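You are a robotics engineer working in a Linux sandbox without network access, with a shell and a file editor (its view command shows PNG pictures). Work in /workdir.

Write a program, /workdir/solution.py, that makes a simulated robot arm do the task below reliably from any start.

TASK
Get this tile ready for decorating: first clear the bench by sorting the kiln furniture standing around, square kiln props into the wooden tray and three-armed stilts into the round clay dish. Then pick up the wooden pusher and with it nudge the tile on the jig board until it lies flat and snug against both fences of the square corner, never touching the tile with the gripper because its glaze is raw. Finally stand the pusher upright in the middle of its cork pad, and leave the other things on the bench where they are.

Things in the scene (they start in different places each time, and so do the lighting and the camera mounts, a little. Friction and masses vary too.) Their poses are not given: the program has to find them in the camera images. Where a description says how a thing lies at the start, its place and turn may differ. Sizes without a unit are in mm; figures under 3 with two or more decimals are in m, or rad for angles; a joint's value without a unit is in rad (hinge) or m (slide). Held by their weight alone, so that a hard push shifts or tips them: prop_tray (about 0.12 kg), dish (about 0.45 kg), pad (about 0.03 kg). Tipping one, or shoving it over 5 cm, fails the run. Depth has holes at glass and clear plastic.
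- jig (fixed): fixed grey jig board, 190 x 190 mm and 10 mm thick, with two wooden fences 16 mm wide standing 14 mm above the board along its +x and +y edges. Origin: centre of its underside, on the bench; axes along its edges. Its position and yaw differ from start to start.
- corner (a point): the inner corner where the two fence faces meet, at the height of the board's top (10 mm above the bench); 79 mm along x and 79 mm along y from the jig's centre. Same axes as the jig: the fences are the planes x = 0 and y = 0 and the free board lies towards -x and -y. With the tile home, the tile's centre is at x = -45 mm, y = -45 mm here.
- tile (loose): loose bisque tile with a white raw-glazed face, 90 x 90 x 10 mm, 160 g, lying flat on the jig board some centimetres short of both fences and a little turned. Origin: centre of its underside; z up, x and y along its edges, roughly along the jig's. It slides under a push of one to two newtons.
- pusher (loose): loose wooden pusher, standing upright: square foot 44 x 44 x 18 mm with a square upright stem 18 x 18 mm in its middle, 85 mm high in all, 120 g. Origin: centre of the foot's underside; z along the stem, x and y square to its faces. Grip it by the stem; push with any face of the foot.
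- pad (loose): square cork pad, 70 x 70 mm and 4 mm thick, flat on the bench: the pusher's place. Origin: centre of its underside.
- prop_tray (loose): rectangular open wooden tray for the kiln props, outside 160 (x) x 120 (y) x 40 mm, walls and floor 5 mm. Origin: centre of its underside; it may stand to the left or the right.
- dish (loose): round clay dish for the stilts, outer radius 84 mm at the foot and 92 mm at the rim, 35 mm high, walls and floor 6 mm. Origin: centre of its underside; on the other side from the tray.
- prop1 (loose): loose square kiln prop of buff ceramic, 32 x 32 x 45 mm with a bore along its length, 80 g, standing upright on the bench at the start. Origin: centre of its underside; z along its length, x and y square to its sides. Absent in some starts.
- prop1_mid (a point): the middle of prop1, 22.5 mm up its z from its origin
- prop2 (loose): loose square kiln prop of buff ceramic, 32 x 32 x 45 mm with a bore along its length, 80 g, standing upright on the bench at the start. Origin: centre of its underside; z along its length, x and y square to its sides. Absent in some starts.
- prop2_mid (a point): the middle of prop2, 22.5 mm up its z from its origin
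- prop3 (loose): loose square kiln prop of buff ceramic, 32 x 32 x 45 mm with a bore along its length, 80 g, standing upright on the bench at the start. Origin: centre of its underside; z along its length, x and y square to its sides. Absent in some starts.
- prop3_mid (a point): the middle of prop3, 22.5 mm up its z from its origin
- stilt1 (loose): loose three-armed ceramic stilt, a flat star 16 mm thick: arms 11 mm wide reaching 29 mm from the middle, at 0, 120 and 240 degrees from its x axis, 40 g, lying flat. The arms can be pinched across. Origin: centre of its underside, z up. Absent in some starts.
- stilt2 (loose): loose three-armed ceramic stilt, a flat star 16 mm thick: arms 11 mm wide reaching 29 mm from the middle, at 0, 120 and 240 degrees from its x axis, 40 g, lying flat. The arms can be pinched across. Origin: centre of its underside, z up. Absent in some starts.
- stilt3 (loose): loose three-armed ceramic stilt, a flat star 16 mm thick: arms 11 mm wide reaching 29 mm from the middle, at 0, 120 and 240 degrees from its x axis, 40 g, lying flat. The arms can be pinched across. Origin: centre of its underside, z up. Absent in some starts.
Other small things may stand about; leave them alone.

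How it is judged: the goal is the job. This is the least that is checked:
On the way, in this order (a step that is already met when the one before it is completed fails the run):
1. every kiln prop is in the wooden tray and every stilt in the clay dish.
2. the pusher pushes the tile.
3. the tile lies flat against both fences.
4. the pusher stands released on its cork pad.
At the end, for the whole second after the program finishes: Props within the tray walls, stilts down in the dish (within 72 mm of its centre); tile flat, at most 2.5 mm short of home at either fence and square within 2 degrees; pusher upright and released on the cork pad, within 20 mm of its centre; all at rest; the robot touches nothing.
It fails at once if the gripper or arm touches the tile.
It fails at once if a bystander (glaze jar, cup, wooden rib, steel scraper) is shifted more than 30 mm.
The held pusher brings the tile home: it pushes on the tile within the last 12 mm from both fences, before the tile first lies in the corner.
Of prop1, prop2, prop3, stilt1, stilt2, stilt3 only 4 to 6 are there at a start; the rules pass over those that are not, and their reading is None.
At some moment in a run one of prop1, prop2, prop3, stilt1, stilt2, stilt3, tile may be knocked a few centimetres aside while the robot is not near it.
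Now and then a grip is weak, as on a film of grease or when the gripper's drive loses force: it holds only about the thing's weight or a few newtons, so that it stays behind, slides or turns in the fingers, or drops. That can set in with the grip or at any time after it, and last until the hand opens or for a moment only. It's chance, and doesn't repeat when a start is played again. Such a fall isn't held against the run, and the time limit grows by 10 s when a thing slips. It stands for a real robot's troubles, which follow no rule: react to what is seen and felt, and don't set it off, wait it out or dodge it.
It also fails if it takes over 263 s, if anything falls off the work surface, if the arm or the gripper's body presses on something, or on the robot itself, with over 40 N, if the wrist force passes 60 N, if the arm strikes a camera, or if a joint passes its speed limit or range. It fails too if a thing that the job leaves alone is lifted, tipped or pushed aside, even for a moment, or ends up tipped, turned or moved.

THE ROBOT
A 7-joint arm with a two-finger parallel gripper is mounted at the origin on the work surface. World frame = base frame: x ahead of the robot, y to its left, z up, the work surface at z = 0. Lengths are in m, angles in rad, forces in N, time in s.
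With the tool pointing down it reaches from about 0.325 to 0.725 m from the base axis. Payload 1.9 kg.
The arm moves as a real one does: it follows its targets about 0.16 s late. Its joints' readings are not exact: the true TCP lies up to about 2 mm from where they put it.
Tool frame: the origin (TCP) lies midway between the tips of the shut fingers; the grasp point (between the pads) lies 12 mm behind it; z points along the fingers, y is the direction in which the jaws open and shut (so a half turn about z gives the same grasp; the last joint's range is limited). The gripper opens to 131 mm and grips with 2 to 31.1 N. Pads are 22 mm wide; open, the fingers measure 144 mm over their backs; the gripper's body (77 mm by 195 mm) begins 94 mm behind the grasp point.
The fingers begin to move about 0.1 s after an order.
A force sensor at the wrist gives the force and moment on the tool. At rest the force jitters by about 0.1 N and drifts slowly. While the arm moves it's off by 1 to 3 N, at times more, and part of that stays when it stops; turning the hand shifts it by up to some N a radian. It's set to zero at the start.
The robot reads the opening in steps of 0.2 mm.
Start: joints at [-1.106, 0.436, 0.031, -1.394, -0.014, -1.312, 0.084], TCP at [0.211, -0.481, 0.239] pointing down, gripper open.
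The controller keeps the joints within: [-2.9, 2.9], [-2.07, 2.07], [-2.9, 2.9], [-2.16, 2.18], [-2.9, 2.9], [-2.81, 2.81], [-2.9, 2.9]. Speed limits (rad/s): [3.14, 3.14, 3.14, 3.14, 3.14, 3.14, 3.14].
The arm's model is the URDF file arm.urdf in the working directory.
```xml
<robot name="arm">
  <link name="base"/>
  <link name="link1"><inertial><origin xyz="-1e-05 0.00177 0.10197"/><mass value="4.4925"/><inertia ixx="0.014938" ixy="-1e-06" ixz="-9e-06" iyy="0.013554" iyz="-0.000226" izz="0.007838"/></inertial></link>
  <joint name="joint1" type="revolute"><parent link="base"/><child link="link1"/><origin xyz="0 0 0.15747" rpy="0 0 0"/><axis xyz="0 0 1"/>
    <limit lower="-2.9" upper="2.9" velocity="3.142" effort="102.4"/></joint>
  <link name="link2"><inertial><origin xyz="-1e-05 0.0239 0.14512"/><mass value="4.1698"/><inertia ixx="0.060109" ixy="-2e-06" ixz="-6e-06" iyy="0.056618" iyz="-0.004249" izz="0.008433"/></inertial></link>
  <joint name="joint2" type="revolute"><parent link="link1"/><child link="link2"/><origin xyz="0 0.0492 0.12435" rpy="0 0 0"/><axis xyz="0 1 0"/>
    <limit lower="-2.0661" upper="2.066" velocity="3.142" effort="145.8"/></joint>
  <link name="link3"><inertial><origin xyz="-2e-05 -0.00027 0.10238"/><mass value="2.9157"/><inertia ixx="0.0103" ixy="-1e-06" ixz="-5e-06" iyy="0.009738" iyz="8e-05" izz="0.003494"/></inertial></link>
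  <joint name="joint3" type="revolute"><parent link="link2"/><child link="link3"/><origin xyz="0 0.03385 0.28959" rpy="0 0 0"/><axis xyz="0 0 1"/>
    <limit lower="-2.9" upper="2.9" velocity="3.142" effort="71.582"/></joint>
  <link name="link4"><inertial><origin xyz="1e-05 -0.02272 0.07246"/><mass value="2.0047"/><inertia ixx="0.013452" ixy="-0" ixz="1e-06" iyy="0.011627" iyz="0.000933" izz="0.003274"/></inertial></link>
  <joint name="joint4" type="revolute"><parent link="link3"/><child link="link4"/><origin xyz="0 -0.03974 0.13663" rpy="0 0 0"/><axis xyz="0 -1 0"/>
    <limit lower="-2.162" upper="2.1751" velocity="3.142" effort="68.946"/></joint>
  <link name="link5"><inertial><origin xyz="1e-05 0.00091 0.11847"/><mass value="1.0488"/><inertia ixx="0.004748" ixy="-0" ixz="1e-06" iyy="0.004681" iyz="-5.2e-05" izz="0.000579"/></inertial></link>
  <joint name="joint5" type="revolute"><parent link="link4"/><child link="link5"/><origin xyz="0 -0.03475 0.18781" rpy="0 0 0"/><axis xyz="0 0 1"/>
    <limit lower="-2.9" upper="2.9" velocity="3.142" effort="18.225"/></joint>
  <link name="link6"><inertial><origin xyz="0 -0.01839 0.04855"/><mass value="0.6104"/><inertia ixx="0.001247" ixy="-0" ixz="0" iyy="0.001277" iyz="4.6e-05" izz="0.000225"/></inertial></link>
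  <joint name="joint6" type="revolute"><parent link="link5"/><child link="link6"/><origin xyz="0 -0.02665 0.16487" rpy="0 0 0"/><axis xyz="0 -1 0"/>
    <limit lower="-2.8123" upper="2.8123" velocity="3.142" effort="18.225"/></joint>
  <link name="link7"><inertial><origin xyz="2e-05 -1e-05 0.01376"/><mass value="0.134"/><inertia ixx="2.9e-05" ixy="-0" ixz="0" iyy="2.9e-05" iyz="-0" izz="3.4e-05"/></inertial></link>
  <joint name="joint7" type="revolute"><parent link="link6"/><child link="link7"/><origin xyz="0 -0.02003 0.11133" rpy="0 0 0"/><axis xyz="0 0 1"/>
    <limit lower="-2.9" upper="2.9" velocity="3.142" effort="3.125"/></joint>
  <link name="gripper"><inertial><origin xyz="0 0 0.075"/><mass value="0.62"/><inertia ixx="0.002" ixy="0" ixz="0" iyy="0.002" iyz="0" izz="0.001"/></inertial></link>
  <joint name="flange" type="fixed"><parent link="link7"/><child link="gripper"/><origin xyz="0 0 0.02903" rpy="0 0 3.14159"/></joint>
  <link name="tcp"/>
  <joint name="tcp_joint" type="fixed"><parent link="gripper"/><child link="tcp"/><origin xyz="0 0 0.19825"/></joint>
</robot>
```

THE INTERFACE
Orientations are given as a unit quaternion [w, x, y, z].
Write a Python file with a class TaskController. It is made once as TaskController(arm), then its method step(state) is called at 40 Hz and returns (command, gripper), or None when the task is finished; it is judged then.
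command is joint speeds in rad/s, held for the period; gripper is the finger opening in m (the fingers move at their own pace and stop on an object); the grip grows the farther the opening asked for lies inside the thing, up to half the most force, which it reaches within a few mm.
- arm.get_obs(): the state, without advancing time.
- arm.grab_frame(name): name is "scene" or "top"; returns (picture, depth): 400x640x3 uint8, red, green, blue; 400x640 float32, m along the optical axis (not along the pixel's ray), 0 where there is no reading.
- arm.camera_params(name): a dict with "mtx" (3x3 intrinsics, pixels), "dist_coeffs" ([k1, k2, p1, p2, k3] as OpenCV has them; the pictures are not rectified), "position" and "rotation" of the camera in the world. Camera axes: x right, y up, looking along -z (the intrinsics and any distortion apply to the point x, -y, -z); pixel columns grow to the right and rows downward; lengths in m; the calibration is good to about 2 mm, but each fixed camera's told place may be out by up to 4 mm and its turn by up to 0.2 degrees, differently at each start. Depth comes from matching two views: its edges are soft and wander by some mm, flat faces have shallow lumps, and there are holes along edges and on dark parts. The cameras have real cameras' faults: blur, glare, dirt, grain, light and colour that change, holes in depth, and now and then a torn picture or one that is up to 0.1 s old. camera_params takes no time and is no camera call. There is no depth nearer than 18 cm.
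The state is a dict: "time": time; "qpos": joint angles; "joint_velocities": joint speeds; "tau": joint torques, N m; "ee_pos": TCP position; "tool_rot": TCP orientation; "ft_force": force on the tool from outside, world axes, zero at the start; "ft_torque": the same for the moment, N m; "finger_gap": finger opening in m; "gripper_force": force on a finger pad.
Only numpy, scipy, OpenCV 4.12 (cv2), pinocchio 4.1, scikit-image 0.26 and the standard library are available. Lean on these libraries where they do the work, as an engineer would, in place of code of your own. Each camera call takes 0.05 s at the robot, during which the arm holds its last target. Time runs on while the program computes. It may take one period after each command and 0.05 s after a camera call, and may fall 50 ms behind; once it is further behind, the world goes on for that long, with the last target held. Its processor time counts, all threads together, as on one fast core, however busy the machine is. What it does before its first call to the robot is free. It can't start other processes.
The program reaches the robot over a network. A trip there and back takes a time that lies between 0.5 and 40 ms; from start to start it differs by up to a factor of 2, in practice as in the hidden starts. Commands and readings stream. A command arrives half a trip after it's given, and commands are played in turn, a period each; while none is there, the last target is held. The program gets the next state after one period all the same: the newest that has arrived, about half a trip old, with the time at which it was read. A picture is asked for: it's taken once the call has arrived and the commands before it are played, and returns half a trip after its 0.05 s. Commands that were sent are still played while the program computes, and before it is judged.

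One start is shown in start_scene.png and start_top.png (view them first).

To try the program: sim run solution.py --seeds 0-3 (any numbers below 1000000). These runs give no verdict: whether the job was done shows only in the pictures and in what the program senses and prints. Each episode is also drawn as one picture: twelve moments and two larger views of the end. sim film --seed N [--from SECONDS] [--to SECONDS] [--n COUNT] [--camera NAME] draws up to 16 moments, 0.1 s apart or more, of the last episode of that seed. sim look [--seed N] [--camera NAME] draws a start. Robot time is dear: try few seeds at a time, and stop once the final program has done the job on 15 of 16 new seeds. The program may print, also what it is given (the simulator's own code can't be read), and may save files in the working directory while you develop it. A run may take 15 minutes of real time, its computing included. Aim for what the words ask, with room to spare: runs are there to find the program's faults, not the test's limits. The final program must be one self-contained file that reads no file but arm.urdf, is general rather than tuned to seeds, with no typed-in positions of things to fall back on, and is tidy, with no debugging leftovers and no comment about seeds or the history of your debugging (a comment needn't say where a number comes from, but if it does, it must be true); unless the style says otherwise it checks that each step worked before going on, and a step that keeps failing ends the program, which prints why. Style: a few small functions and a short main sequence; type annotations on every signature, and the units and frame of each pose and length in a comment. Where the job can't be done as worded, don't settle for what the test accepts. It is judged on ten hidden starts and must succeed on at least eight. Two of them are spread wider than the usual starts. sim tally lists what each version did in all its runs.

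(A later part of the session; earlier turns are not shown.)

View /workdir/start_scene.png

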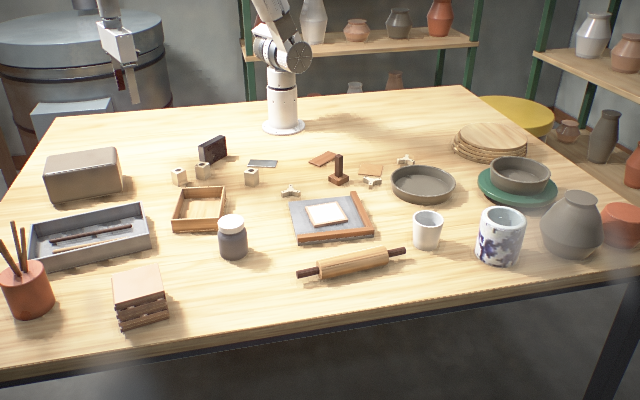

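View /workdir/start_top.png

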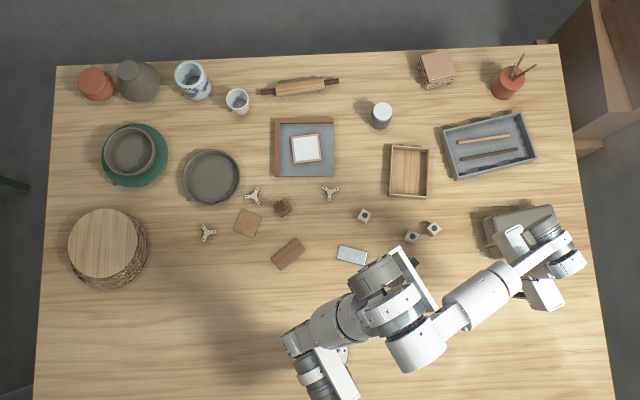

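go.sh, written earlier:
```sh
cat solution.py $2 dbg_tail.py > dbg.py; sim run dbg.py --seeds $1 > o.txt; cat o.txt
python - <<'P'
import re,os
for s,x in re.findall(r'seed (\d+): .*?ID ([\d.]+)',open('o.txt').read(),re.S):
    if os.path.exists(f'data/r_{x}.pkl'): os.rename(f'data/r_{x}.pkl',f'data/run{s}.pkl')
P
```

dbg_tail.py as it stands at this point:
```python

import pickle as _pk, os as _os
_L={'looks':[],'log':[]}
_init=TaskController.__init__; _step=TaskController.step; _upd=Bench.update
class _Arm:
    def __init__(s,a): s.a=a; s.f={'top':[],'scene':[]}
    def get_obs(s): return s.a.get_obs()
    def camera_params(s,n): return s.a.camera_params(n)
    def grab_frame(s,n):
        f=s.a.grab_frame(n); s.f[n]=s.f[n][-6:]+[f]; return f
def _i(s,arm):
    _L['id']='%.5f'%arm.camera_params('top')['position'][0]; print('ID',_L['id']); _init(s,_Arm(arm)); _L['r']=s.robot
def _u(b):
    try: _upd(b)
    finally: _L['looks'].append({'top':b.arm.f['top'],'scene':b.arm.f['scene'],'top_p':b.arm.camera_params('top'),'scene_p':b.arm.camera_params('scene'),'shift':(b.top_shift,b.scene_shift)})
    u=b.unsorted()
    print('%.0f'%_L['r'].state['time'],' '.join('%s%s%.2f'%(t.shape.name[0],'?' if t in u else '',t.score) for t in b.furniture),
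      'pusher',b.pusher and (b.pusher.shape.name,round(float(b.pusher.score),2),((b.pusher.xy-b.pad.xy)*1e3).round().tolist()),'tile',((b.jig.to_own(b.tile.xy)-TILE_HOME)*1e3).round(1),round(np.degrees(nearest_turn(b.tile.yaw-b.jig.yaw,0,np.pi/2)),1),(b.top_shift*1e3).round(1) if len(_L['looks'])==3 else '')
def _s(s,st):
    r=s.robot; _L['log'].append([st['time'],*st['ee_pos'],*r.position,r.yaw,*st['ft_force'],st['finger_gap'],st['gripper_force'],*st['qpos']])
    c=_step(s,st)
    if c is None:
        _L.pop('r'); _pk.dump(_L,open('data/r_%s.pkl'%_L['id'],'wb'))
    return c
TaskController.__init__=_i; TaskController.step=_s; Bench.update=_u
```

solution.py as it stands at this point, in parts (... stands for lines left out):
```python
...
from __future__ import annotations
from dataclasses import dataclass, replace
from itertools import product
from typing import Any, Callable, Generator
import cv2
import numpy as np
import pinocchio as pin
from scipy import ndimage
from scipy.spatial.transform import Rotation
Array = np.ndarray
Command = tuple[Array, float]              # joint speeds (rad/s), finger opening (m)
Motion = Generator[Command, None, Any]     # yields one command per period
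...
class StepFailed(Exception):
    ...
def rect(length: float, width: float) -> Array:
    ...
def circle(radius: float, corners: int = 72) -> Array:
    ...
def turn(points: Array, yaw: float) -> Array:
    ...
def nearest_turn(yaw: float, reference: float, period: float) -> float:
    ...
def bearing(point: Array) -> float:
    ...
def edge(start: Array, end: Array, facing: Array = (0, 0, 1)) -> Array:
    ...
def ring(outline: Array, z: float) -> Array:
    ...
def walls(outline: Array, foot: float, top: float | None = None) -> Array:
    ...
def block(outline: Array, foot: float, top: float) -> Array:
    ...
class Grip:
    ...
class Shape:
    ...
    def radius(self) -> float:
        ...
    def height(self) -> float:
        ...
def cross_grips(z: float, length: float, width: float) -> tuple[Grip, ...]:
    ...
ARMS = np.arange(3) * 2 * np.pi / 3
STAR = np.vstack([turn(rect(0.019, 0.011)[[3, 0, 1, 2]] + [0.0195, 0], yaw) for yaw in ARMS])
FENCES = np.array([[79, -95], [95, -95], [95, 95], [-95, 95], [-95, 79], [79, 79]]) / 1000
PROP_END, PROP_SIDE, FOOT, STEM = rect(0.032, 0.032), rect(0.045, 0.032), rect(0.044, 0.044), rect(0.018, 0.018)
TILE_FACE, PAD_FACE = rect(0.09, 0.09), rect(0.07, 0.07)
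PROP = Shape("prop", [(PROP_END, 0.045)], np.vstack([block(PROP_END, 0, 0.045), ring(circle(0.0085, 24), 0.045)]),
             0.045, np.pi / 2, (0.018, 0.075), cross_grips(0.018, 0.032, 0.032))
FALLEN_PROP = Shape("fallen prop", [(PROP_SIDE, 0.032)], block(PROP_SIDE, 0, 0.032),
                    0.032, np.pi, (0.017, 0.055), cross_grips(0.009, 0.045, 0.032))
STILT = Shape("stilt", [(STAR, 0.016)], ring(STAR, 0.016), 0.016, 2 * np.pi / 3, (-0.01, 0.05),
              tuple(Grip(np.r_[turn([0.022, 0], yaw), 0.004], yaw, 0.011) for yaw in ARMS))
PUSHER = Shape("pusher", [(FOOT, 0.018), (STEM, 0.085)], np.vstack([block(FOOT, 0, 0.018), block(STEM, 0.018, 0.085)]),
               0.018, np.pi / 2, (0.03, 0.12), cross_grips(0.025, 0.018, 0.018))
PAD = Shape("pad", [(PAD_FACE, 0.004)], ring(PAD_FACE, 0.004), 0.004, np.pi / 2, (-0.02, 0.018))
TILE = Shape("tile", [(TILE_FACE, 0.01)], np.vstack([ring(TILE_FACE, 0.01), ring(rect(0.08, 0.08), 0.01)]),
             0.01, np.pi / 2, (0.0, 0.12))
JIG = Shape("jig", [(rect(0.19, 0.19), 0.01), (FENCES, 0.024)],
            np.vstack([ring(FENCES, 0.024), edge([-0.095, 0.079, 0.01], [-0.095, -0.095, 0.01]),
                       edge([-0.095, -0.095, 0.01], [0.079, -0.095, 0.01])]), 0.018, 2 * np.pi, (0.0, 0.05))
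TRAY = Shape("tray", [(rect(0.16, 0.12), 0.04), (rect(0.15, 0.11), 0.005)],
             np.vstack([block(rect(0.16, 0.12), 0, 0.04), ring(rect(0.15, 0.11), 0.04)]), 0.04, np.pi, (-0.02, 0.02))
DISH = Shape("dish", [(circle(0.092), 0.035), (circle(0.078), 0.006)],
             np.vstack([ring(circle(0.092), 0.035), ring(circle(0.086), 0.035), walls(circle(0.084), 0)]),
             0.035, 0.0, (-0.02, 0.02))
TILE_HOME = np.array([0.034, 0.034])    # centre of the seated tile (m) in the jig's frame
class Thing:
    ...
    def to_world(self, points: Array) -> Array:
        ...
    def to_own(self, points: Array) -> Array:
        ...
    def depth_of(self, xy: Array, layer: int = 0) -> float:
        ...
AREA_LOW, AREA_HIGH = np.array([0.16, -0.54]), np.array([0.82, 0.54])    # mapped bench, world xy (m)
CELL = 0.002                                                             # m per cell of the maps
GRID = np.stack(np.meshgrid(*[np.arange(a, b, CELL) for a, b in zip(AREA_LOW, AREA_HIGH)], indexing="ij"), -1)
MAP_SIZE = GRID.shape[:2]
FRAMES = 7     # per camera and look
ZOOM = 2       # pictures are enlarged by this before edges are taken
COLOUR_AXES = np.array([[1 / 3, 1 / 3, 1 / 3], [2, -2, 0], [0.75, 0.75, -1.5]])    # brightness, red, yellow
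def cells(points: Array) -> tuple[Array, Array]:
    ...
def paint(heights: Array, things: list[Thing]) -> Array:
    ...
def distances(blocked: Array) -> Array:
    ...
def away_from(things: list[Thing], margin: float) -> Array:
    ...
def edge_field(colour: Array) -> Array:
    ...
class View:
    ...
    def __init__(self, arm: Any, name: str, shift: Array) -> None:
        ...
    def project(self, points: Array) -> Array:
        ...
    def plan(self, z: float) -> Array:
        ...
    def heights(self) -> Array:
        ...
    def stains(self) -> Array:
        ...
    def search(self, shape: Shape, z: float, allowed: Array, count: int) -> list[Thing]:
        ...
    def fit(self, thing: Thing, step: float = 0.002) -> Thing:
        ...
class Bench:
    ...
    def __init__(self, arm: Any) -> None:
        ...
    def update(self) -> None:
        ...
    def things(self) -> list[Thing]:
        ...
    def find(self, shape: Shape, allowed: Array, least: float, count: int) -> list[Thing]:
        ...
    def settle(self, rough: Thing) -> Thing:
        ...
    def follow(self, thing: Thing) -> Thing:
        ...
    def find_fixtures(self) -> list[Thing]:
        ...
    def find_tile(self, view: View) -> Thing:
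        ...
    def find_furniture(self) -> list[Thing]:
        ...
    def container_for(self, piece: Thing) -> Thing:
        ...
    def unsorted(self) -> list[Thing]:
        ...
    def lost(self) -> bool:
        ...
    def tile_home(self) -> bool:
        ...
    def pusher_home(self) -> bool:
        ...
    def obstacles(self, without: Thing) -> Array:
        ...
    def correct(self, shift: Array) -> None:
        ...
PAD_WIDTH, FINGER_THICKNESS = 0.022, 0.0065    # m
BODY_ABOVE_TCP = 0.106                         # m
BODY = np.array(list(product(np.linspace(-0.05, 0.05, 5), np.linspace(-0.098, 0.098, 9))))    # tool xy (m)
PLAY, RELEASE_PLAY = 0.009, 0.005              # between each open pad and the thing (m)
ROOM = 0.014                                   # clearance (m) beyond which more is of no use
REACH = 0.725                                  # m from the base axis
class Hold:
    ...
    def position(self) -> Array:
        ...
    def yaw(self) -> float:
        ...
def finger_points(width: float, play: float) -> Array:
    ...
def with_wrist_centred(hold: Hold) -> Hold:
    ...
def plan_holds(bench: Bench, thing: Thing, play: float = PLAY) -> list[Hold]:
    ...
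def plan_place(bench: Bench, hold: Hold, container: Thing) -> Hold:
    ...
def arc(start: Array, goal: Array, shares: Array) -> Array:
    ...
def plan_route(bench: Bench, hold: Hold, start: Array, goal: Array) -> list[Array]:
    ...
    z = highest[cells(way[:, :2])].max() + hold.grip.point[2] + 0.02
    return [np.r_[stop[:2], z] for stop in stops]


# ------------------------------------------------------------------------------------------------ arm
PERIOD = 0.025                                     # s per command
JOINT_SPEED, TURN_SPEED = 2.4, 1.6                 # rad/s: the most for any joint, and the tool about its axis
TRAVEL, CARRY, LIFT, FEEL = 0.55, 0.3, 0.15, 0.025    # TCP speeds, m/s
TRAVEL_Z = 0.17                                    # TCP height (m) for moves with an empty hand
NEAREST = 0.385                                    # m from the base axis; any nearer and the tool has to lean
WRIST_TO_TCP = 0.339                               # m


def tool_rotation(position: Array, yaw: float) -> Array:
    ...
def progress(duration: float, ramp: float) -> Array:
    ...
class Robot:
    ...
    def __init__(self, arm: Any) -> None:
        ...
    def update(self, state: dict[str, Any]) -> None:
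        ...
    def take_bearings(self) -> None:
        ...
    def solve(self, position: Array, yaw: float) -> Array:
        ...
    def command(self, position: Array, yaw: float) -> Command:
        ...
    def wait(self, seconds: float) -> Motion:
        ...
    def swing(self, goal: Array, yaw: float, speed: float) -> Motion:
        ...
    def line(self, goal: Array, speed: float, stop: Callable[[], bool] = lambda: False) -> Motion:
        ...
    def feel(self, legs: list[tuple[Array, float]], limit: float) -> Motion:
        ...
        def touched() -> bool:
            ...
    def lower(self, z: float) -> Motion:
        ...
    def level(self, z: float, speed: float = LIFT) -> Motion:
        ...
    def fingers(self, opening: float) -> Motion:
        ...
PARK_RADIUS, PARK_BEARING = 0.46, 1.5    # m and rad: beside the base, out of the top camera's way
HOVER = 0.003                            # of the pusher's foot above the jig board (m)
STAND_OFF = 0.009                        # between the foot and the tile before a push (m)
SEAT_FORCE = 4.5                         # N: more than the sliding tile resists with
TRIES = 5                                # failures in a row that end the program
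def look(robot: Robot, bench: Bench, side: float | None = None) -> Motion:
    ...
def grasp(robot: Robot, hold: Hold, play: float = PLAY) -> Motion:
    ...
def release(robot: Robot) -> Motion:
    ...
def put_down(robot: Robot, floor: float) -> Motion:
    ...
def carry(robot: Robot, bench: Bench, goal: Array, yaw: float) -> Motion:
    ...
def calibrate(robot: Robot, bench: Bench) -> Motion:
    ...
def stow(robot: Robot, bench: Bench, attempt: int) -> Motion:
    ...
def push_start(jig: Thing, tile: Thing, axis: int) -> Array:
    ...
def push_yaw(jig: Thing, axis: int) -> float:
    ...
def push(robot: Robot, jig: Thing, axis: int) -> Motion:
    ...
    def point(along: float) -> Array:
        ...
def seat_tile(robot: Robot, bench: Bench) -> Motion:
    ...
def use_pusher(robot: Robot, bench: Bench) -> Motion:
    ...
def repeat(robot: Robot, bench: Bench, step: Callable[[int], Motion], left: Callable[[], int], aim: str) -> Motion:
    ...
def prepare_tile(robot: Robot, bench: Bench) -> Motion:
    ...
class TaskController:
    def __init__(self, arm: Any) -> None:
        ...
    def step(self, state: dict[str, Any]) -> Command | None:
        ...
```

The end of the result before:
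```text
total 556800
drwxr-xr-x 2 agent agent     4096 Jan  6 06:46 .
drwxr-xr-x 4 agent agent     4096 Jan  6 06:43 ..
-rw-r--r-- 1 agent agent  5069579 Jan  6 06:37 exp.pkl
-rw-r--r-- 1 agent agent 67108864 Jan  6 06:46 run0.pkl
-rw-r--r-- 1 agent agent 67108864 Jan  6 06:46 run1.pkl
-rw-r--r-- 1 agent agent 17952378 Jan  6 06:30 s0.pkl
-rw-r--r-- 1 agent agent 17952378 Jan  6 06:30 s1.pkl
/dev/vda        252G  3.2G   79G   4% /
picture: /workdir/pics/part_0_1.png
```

```bash
cd /workdir; rm data/run*; python - <<'E'
s=open('dbg_tail.py').read()
s=s.replace("finally: _L['looks'].append({","finally: _save({")
s=s.replace("def _u(b):","def _save(d):\n    _pk.dump(d,open('data/l_%s_%d.pkl'%(_L['id'],len(_L['looks'])),'wb')); _L['looks'].append(0)\ndef _u(b):")
open('dbg_tail.py','w').write(s)
s=open('go.sh').read()
s=s.replace("import re,os","import re,os,glob").replace("\nP\n","\n    for f in glob.glob(f'data/l_{x}_*'): os.rename(f,f.replace(f'l_{x}',f'look{s}'))\nP\n")
open('go.sh','w').write(s)
E
sed -i 's/= 0.55, 0.3, 0.15, 0.025 /= 0.7, 0.3, 0.15, 0.025  /' solution.py; time bash go.sh 2-7
```

```text
seed 2: ran (197.91 s, 15.86 s of it while the program computed)
  peaks (forces smoothed over 0.04 s; joint_speed as a share of its limit): {'wrist_N': 13.0, 'joint_speed': 0.52}
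  printed:
    ID 0.18367
    1 p?0.63 p?0.62 p?0.59 s?0.68 s?0.67 s?0.62 pusher ('pusher', 0.46, [-122.0, 167.0]) tile [-36.7 -32.9] -12.7 
    21 p?0.63 p?0.63 p?0.61 s?0.68 s?0.67 s?0.63 pusher ('pusher', 0.45, [-123.0, 167.0]) tile [-36.2 -32.8] -12.6 
    23 p?0.62 p?0.62 p?0.61 s?0.67 s?0.67 s?0.62 pusher ('pusher', 0.45, [-123.0, 167.0]) tile [-36.3 -33. ] -12.5 [-7.2  0.2]
    38 p?0.62 p0.60 p?0.60 s?0.68 s?0.67 s?0.62 pusher ('pusher', 0.45, [-123.0, 167.0]) tile [-36.3 -33. ] -12.3 
    52 p0.63 p?0.60 p0.58 s?0.68 s?0.67 s?0.62 pusher ('pusher', 0.45, [-123.0, 167.0]) tile [-69.6  -8.7] -11.6 
    72 p0.62 p0.60 p0.58 s?0.67 s?0.67 s?0.63 pusher ('pusher', 0.45, [-122.0, 167.0]) tile [-69.8  -8.6] -11.6 
    86 p0.63 p0.59 p0.57 s0.75 s?0.68 s?0.66 pusher ('pusher', 0.46, [-122.0, 167.0]) tile [-69.6  -8.6] -11.6 
    103 p0.63 p0.58 p0.58 s0.77 s0.76 s?0.67 pusher ('pusher', 0.46, [-123.0, 167.0]) tile [-69.6  -9. ] -11.6 
    121 p0.63 p0.59 p0.57 s0.78 s0.76 s0.75 pusher ('pusher', 0.46, [-123.0, 167.0]) tile [-69.6  -8.6] -11.6 
    165 p0.63 p0.59 p0.58 s0.78 s0.76 s0.75 pusher ('pusher', 0.45, [-0.0, -13.0]) tile [ 1.5 -0. ] 0.1 
    169 s, push: the fingers met something on the way down to the pusher
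    172 p0.62 p0.59 p0.57 s0.78 s0.77 s0.75 pusher ('pusher', 0.45, [2.0, -13.0]) tile [ 1.6 -0.1] 0.3 
    176 s, push: the fingers met something on the way down to the pusher
    178 p0.62 p0.59 p0.58 s0.78 s0.77 s0.76 pusher ('pusher', 0.39, [9.0, -13.0]) tile [ 1.3 -0. ] 0.2 
    183 s, push: the fingers met something on the way down to the pusher
    185 p0.63 p0.59 p0.57 s0.78 s0.77 s0.75 pusher ('pusher', 0.4, [9.0, -13.0]) tile [1.3 0.1] 0.1 
    190 s, push: the fingers met something on the way down to the pusher
    192 p0.62 p0.59 p0.57 s0.78 s0.76 s0.75 pusher ('pusher', 0.38, [9.0, -13.0]) tile [1.2 0.2] 0.3 
    196 s, push: the fingers met something on the way down to the pusher
    Stopped: could not push: the fingers met something on the way down to the pusher
seed 3: ran (178.01 s, 15.0 s of it while the program computed)
  peaks (forces smoothed over 0.04 s; joint_speed as a share of its limit): {'wrist_N': 12.61, 'joint_speed': 0.51}
  printed:
    ID 0.19693
    1 p?0.64 p?0.60 p?0.60 s?0.68 s?0.66 pusher ('pusher', 0.5, [94.0, 198.0]) tile [-48.  -39.9] -10.1 
    21 p?0.65 p?0.62 p?0.61 s?0.68 s?0.65 pusher ('pusher', 0.5, [93.0, 198.0]) tile [-48.  -39.8] -10.1 
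    23 p?0.65 p?0.62 p?0.60 s?0.68 s?0.65 pusher ('pusher', 0.5, [94.0, 198.0]) tile [-48.1 -39.8] -10.1 [-1.2  3.4]
    39 p?0.61 p0.60 p?0.60 s?0.68 s?0.65 pusher ('pusher', 0.5, [94.0, 198.0]) tile [-58.9  -4.5] 6.5 
    57 p0.63 p?0.61 p0.59 s?0.68 s?0.66 pusher ('pusher', 0.5, [94.0, 198.0]) tile [-58.9  -4.5] 6.5 
    74 p0.63 p0.61 p0.59 s?0.68 s?0.65 pusher ('pusher', 0.5, [93.0, 198.0]) tile [-58.9  -4.5] 6.5 
    91 p0.63 p0.60 p0.59 s0.77 s?0.68 pusher ('pusher', 0.5, [94.0, 198.0]) tile [-58.9  -4.5] 6.5 
    105 p0.62 p0.60 p0.59 s0.76 s0.76 pusher ('pusher', 0.51, [93.0, 197.0]) tile [-58.9  -4.5] 6.5 
    148 p0.63 p0.60 p0.59 s0.77 s0.76 pusher ('pusher', 0.38, [8.0, -12.0]) tile [0.2 0.3] -0.3 
    152 s, push: the fingers met something on the way down to the pusher
    154 p0.63 p0.60 p0.59 s0.76 s0.76 pusher ('pusher', 0.37, [8.0, -13.0]) tile [0.2 0.3] -0.3 
    158 s, push: the fingers met something on the way down to the pusher
    160 p0.63 p0.60 p0.59 s0.76 s0.76 pusher ('pusher', 0.37, [8.0, -13.0]) tile [0.2 0.3] -0.3 
    164 s, push: the fingers met something on the way down to the pusher
    166 p0.62 p0.60 p0.59 s0.77 s0.76 pusher ('pusher', 0.37, [8.0, -13.0]) tile [0.2 0.3] -0.3 
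    170 s, push: the fingers met something on the way down to the pusher
    172 p0.63 p0.60 p0.59 s0.76 s0.76 pusher ('pusher', 0.37, [8.0, -13.0]) tile [0.2 0.3] -0.3 
    177 s, push: the fingers met something on the way down to the pusher
    Stopped: could not push: the fingers met something on the way down to the pusher
seed 4: ran (171.15 s, 15.42 s of it while the program computed)
  peaks (forces smoothed over 0.04 s; joint_speed as a share of its limit): {'wrist_N': 11.62, 'joint_speed': 0.51}
  printed:
    ID 0.17464
    1 p?0.58 s?0.59 s?0.54 s?0.47 pusher ('pusher', 0.5, [-104.0, -538.0]) tile [-36.2 -41.4] -10.0 
    20 p?0.60 s?0.59 s?0.54 s?0.46 pusher ('pusher', 0.51, [-104.0, -538.0]) tile [-36.3 -41.3] -10.0 
    23 p?0.60 s?0.59 s?0.55 s?0.45 pusher ('pusher', 0.5, [-104.0, -538.0]) tile [-36.2 -41.5] -10.0 [5.6 1.5]
    39 p0.68 s?0.60 s?0.57 s?0.51 pusher ('pusher', 0.5, [-104.0, -538.0]) tile [-35.4 -41.1] -9.8 
    53 p0.65 s0.75 s?0.55 s?0.46 pusher ('pusher', 0.5, [-104.0, -538.0]) tile [-36.2 -41.5] -10.0 
    60 s, sort: the stilt slipped out of the fingers
    62 p0.65 s0.75 s?0.55 s?0.51 pusher ('pusher', 0.5, [-104.0, -538.0]) tile [-36.2 -41.6] -9.7 
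    78 p0.65 s0.75 s0.74 s?0.55 pusher ('pusher', 0.5, [-104.0, -538.0]) tile [-36.3 -41.7] -9.9 
    94 p0.65 s0.74 s0.74 s0.73 pusher ('pusher', 0.5, [-104.0, -538.0]) tile [-36.2 -41.5] -10.0 
    139 p0.68 s0.75 s0.74 s0.73 pusher ('pusher', 0.39, [8.0, -14.0]) tile [1.1 1. ] -0.1 
    144 s, push: the fingers met something on the way down to the pusher
    146 p0.68 s0.75 s0.74 s0.73 pusher ('pusher', 0.39, [8.0, -14.0]) tile [1.1 1. ] -0.1 
    150 s, push: the fingers met something on the way down to the pusher
    152 p0.68 s0.75 s0.74 s0.73 pusher ('pusher', 0.39, [8.0, -14.0]) tile [1.  0.7] -0.2 
    157 s, push: the fingers met something on the way down to the pusher
    159 p0.68 s0.75 s0.74 s0.73 pusher ('pusher', 0.39, [8.0, -14.0]) tile [1.1 1. ] -0.1 
    163 s, push: the fingers met something on the way down to the pusher
    165 p0.68 s0.75 s0.73 s0.73 pusher ('pusher', 0.4, [8.0, -14.0]) tile [0.8 0.6] -0.1 
    170 s, push: the fingers met something on the way down to the pusher
    Stopped: could not push: the fingers met something on the way down to the pusher
seed 5: ran (152.55 s, 12.19 s of it while the program computed)
  peaks (forces smoothed over 0.04 s; joint_speed as a share of its limit): {'wrist_N': 5.75, 'joint_speed': 0.51}
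  printed:
    ID 0.18291
    1 p?0.60 p?0.58 s?0.69 s?0.65 s?0.64 pusher ('pusher', 0.57, [-58.0, -283.0]) tile [-49.5 -41.1] -12.8 
    21 p?0.62 p?0.60 s?0.68 s?0.66 s?0.64 pusher ('pusher', 0.57, [-58.0, -283.0]) tile [-49.5 -41.2] -12.8 
    23 p?0.62 p?0.60 s?0.68 s?0.66 s?0.64 pusher ('pusher', 0.58, [-58.0, -284.0]) tile [-49.7 -41.4] -13.1 [0.5 0.2]
    39 p0.65 p?0.62 s?0.69 s?0.65 s?0.64 pusher ('pusher', 0.54, [-58.0, -284.0]) tile [-49.7 -41.4] -13.1 
    56 p0.66 p0.62 s?0.69 s?0.65 s?0.64 pusher ('pusher', 0.54, [-58.0, -283.0]) tile [-28.6 -75.7] -13.1 
    71 p0.66 p0.62 s0.78 s?0.66 s?0.64 pusher ('pusher', 0.54, [-58.0, -284.0]) tile [-28.6 -75.7] -13.1 
    90 p0.66 p0.62 s0.78 s0.76 s?0.66 pusher ('pusher', 0.54, [-58.0, -284.0]) tile [-28.6 -75.7] -13.1 
    104 p0.66 p0.62 s0.78 s0.77 s0.75 pusher ('pusher', 0.54, [-58.0, -284.0]) tile [-28.6 -75.7] -13.1 
    150 p0.66 p0.62 s0.78 s0.77 s0.75 pusher ('pusher', 0.45, [3.0, -2.0]) tile [1.3 0.2] -0.6 
seed 6: ran (167.82 s, 13.8 s of it while the program computed)
  peaks (forces smoothed over 0.04 s; joint_speed as a share of its limit): {'wrist_N': 5.91, 'joint_speed': 0.51}
  printed:
    ID 0.21096
    1 p?0.64 p?0.61 s?0.72 s?0.67 s?0.64 pusher ('pusher', 0.51, [-10.0, 363.0]) tile [-25.9 -35.4] -5.0 
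    20 p?0.64 p?0.62 s?0.72 s?0.67 s?0.64 pusher ('pusher', 0.51, [-10.0, 363.0]) tile [-25.9 -35.5] -5.1 
    20 s, calibrate: the prop is not where the fingers left it
    22 p?0.64 p?0.61 s?0.73 s?0.67 s?0.64 pusher ('pusher', 0.52, [-10.0, 363.0]) tile [-25.9 -35.6] -5.1 [0. 0.]
    38 p?0.65 p?0.63 s?0.73 s?0.68 s?0.67 pusher ('pusher', 0.52, [-10.0, 363.0]) tile [-26.  -35.6] -5.1 
    40 p?0.64 p?0.64 s?0.72 s?0.68 s?0.66 pusher ('pusher', 0.52, [-10.0, 363.0]) tile [-26.1 -35.3] -4.9 
    55 p?0.63 p0.60 s?0.73 s?0.67 s?0.65 pusher ('pusher', 0.52, [-10.0, 363.0]) tile [-26.1 -35.3] -5.1 
    73 p0.62 p0.61 s?0.73 s?0.66 s?0.65 pusher ('pusher', 0.54, [-10.0, 363.0]) tile [-26.1 -35.3] -5.0 
    89 p0.65 p0.64 s0.74 s?0.73 s?0.67 pusher ('pusher', 0.55, [-10.0, 363.0]) tile [-25.9 -35.8] -5.2 
    107 p0.64 p0.63 s0.73 s0.68 s?0.66 pusher ('pusher', 0.54, [-10.0, 363.0]) tile [-26.1 -35.3] -5.1 
    121 p0.65 p0.64 s0.73 s0.68 s0.68 pusher ('pusher', 0.54, [-10.0, 363.0]) tile [-25.8 -35.3] -5.2 
    165 p0.62 p0.61 s0.76 s0.71 s0.67 pusher ('pusher', 0.39, [2.0, -1.0]) tile [0.4 0.1] -0.4 
seed 7: stopped at 263.01 s: out of time (263.01 s, 15.07 s of it while the program computed)
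  peaks (forces smoothed over 0.04 s; joint_speed as a share of its limit): {'wrist_N': 5.91, 'joint_speed': 0.51}
  printed:
    ID 0.17129
    1 p?0.60 p?0.58 s?0.67 s?0.54 pusher ('pusher', 0.49, [8.0, -554.0]) tile [-43.2 -29.4] 9.2 
    21 p?0.60 p?0.59 s?0.66 s?0.54 pusher ('pusher', 0.49, [8.0, -554.0]) tile [-43.2 -29.4] 9.2 
    23 p?0.60 p?0.59 s?0.66 s?0.54 pusher ('pusher', 0.49, [8.0, -554.0]) tile [-43.3 -29.3] 9.2 [0.5 2.5]
    38 p0.62 p?0.60 s?0.66 s?0.61 pusher ('pusher', 0.49, [8.0, -554.0]) tile [-43.3 -29.3] 9.3 
    53 p0.62 p0.60 s?0.66 s?0.61 pusher ('pusher', 0.49, [8.0, -554.0]) tile [-43.3 -29.3] 9.3 
    69 p0.62 p0.60 s0.76 s?0.62 pusher ('pusher', 0.48, [8.0, -554.0]) tile [-43.3 -29.3] 9.3 
    84 p0.61 p0.60 s0.78 s0.76 pusher ('pusher', 0.48, [8.0, -554.0]) tile [-43.3 -29.3] 9.3 
    128 p0.62 p0.61 s0.78 s0.76 pusher ('pusher', 0.5, [1.0, -2.0]) tile [-2.1  0. ] 0.8 
    169 p0.62 p0.60 s0.78 s0.76 pusher ('pusher', 0.47, [2.0, -2.0]) tile [-2.1  0. ] 0.8 
    169 s, push: the cameras show no progress
    171 p0.62 p0.61 s0.78 s0.76 pusher ('pusher', 0.35, [6.0, 8.0]) tile [-2.  -0.5] 1.1 
    212 p0.62 p0.60 s0.78 s0.76 pusher ('pusher', 0.48, [-13.0, 1.0]) tile [-2.1  0. ] 0.8 
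    212 s, push: the cameras show no progress
    214 p0.62 p0.60 s0.78 s0.76 pusher ('pusher', 0.48, [-13.0, 1.0]) tile [-2.1  0. ] 0.8 
    255 p0.62 p0.60 s0.78 s0.76 pusher ('pusher', 0.48, [2.0, -2.0]) tile [-2.  -0.3] 1.1 
seed 2 drawn, picture: /workdir/pics/film_35_2.png
seed 3 drawn, picture: /workdir/pics/film_35_3.png
seed 4 drawn, picture: /workdir/pics/film_35_4.png
seed 5 drawn, picture: /workdir/pics/film_35_5.png
seed 6 drawn, picture: /workdir/pics/film_35_6.png
seed 7 drawn, picture: /workdir/pics/film_35_7.png
6 run

real	8m51.635s
user	0m0.050s
sys	0m0.019s
```

```bash
cd /workdir; cat > lib.py <<'E'
import solution as S
from solution import *
import pickle,time,sys,itertools,glob
np.set_printoptions(precision=1,suppress=True,linewidth=170)
class Arm:
    def load(s,f):
        s.d=pickle.load(open(f,'rb')); s.it={c:itertools.cycle(s.d[c]) for c in('top','scene')}; return s
    def camera_params(s,n): return s.d[n+'_p']
    def grab_frame(s,n): return next(s.it[n])
def nl(s): return len(glob.glob(f'data/look{s}_*'))
def bench(s,ks):
    a=Arm();b=Bench(a)
    for k in ks:
        a.load(f'data/look{s}_{k%nl(s)}.pkl'); b.update()
    return b
def crop(v,name,arm,things,xy,r=22,z=.02,Z=10):
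    im=np.mean([f[0] for f in arm.d[name]],0).astype('u1')[...,::-1]
    c=(v.project(np.r_[xy,z])/2).astype(int)
    o=cv2.resize(im[c[1]-r:c[1]+r,c[0]-r:c[0]+r],None,fx=Z,fy=Z,interpolation=cv2.INTER_CUBIC).copy()
    for t in things:
        e=t.shape.edges; eye=np.r_[t.to_own(v.position[:2]),v.position[2]-t.z]; e=e[np.sum((eye-e[:,:3])*e[:,6:],1)>0]
        for p in (v.project(np.c_[t.to_world(e[:,:2]),e[:,2]+t.z])+.5)/2: cv2.circle(o,tuple(((p-c+r)*Z).astype(int).tolist()),1,(0,255,0),-1)
    return o
E
cat > t4.py <<'E'
from lib import *
R=[];Q=[]
for s in (2,3,4,7):
    b=bench(s,[0,-1])
    R.append(np.vstack([crop(v,n,b.arm,[b.pusher],b.pad.xy,z=.03) for v,n in((b.top,'top'),(b.scene,'scene'))]+[crop(v,n,b.arm,[b.tile,b.jig],b.tile.xy,r=31,Z=7.1)[:440,:440] for v,n in((b.top,'top'),(b.scene,'scene'))]))
    j,t=b.scene.fit(b.jig),b.scene.fit(b.tile);print(s,(j.to_own(t.xy)-TILE_HOME)*1e3,j.score,t.score)
cv2.imwrite('m.png',np.hstack(R))
for s in (6,):
  L=np.array(pickle.load(open(f'data/run{s}.pkl','rb'))['log'])
  for l in L[(L[:,0]>9)&(L[:,0]<19)][::12]: print(l[0].round(1),l[1:4]*1e3,l[8:11],(l[11]*1e3).round(1),l[12].round(1))
  for k in range(4): print([t.xy*1e3 for t in bench(s,[k]).furniture])
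E
python t4.py
```

View /workdir/m.png

```text
2 [-2.8  0.4] 0.76539177 0.679002
3 [-3.1 -0.7] 0.7432445 0.6513196
4 [-3.9  0.2] 0.7681751 0.6867439
7 [-3.9  1. ] 0.76919824 0.68561244
9.0 [ 429.2 -286.3   84.5] [-2.7  0.2  1.3] 60.0 0.0
9.3 [ 429.  -285.9   55.2] [-2.7 -0.7  0.2] 60.0 0.0
9.6 [ 429.8 -286.    53.7] [-3.1 -1.   0.2] 60.0 0.0
9.9 [ 429.7 -286.    52.4] [-3.4 -0.4  0.4] 60.0 0.0
10.2 [ 429.5 -285.8   45.3] [-3.4 -1.1  0.3] 60.0 0.0
10.5 [ 429.5 -285.8   37.8] [-3.4 -0.1  0.2] 60.0 0.0
10.8 [ 429.5 -285.8   30.3] [-3.4 -0.9 -0.4] 60.0 0.0
11.1 [ 429.6 -285.8   22.9] [-3.4 -0.7  0.7] 60.0 0.0
11.4 [ 429.5 -285.8   18.4] [-3.4 -0.6  0.2] 60.0 0.0
11.7 [ 429.6 -285.8   18.4] [-3.1 -0.7  0.4] 41.7 0.0
12.0 [ 429.6 -285.8   18.3] [-3.4 -0.8  0.2] 32.0 15.5
12.3 [ 429.6 -285.7   18.3] [-3.3 -0.6  0.3] 38.8 0.0
12.6 [ 429.5 -285.7   18.2] [-3.3 -0.8  0.3] 42.0 0.0
12.9 [ 428.  -284.8   26.1] [-3.5 -0.8 -0.6] 42.0 0.0
13.2 [ 429.9 -285.9   52.7] [-2.9 -0.5 -0.1] 43.4 0.0
13.5 [ 429.3 -285.6   52.9] [-3.4  0.7 -0.7] 60.0 0.0
13.8 [ 429.2 -285.6   52.9] [-0.7 -0.2  0.4] 60.0 0.0
14.1 [ 429.3 -285.6   52.9] [-1.9  0.2  0.9] 60.0 0.0
14.4 [ 429.2 -285.6   52.9] [-1.1  0.1 -0. ] 60.0 0.0
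14.7 [ 429.3 -285.6   52.9] [ 1.2 -0.9  0.1] 60.0 0.0
15.0 [ 429.5 -285.7   53.2] [ 0.9 -0.6  0.1] 60.0 0.0
15.3 [ 429.9 -286.    49. ] [ 0.7 -1.2  0. ] 60.0 0.0
15.6 [ 429.6 -285.8   41. ] [ 1.  -0.6 -0.1] 60.0 0.0
15.9 [ 429.6 -285.8   33.5] [ 1.  -0.7 -0.1] 60.0 0.0
16.2 [ 429.6 -285.8   26. ] [ 0.9 -1.2  0.5] 60.0 0.0
16.5 [ 429.4 -285.7   19.1] [ 0.8 -0.4  0.1] 60.0 0.0
16.8 [ 429.6 -285.8   18.4] [ 0.9 -0.6 -0. ] 60.0 0.0
17.1 [ 429.7 -285.8   18.4] [ 1.  -0.5  0.2] 32.0 15.5
17.4 [ 429.7 -285.8   18.4] [ 0.9 -0.4  0.6] 32.0 15.5
17.7 [ 429.5 -285.8   18.2] [ 0.9 -0.5 -0.1] 42.0 0.0
18.0 [ 429.2 -285.5   18.3] [ 1.1 -0.9 -0.3] 42.0 0.0
18.3 [ 430.4 -286.4   48.3] [ 0.7 -1.1  0.5] 42.0 0.0
18.6 [ 427.8 -284.7   64.6] [ 2.  -0.1 -1.4] 42.0 0.0
18.9 [ 430.1 -286.2  144.2] [ 0.2 -1.1  0.8] 42.0 0.0
[array([334. , 298.3]), array([ 430.3, -284.7]), array([ 302.3, -301. ]), array([493.7,  88. ]), array([441.3, -24.3])]
[array([334. , 298.3]), array([ 443.3, -224.3]), array([ 302.3, -301. ]), array([493.7,  88. ]), array([441.7, -24.7])]
[array([334., 298.]), array([ 443.3, -224.3]), array([ 302.3, -301. ]), array([493.7,  88. ]), array([441.3, -24.3])]
[array([333.3, 293.7]), array([ 443.3, -224.3]), array([ 302.7, -301. ]), array([441.3, -24.7]), array([494.,  88.])]
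```

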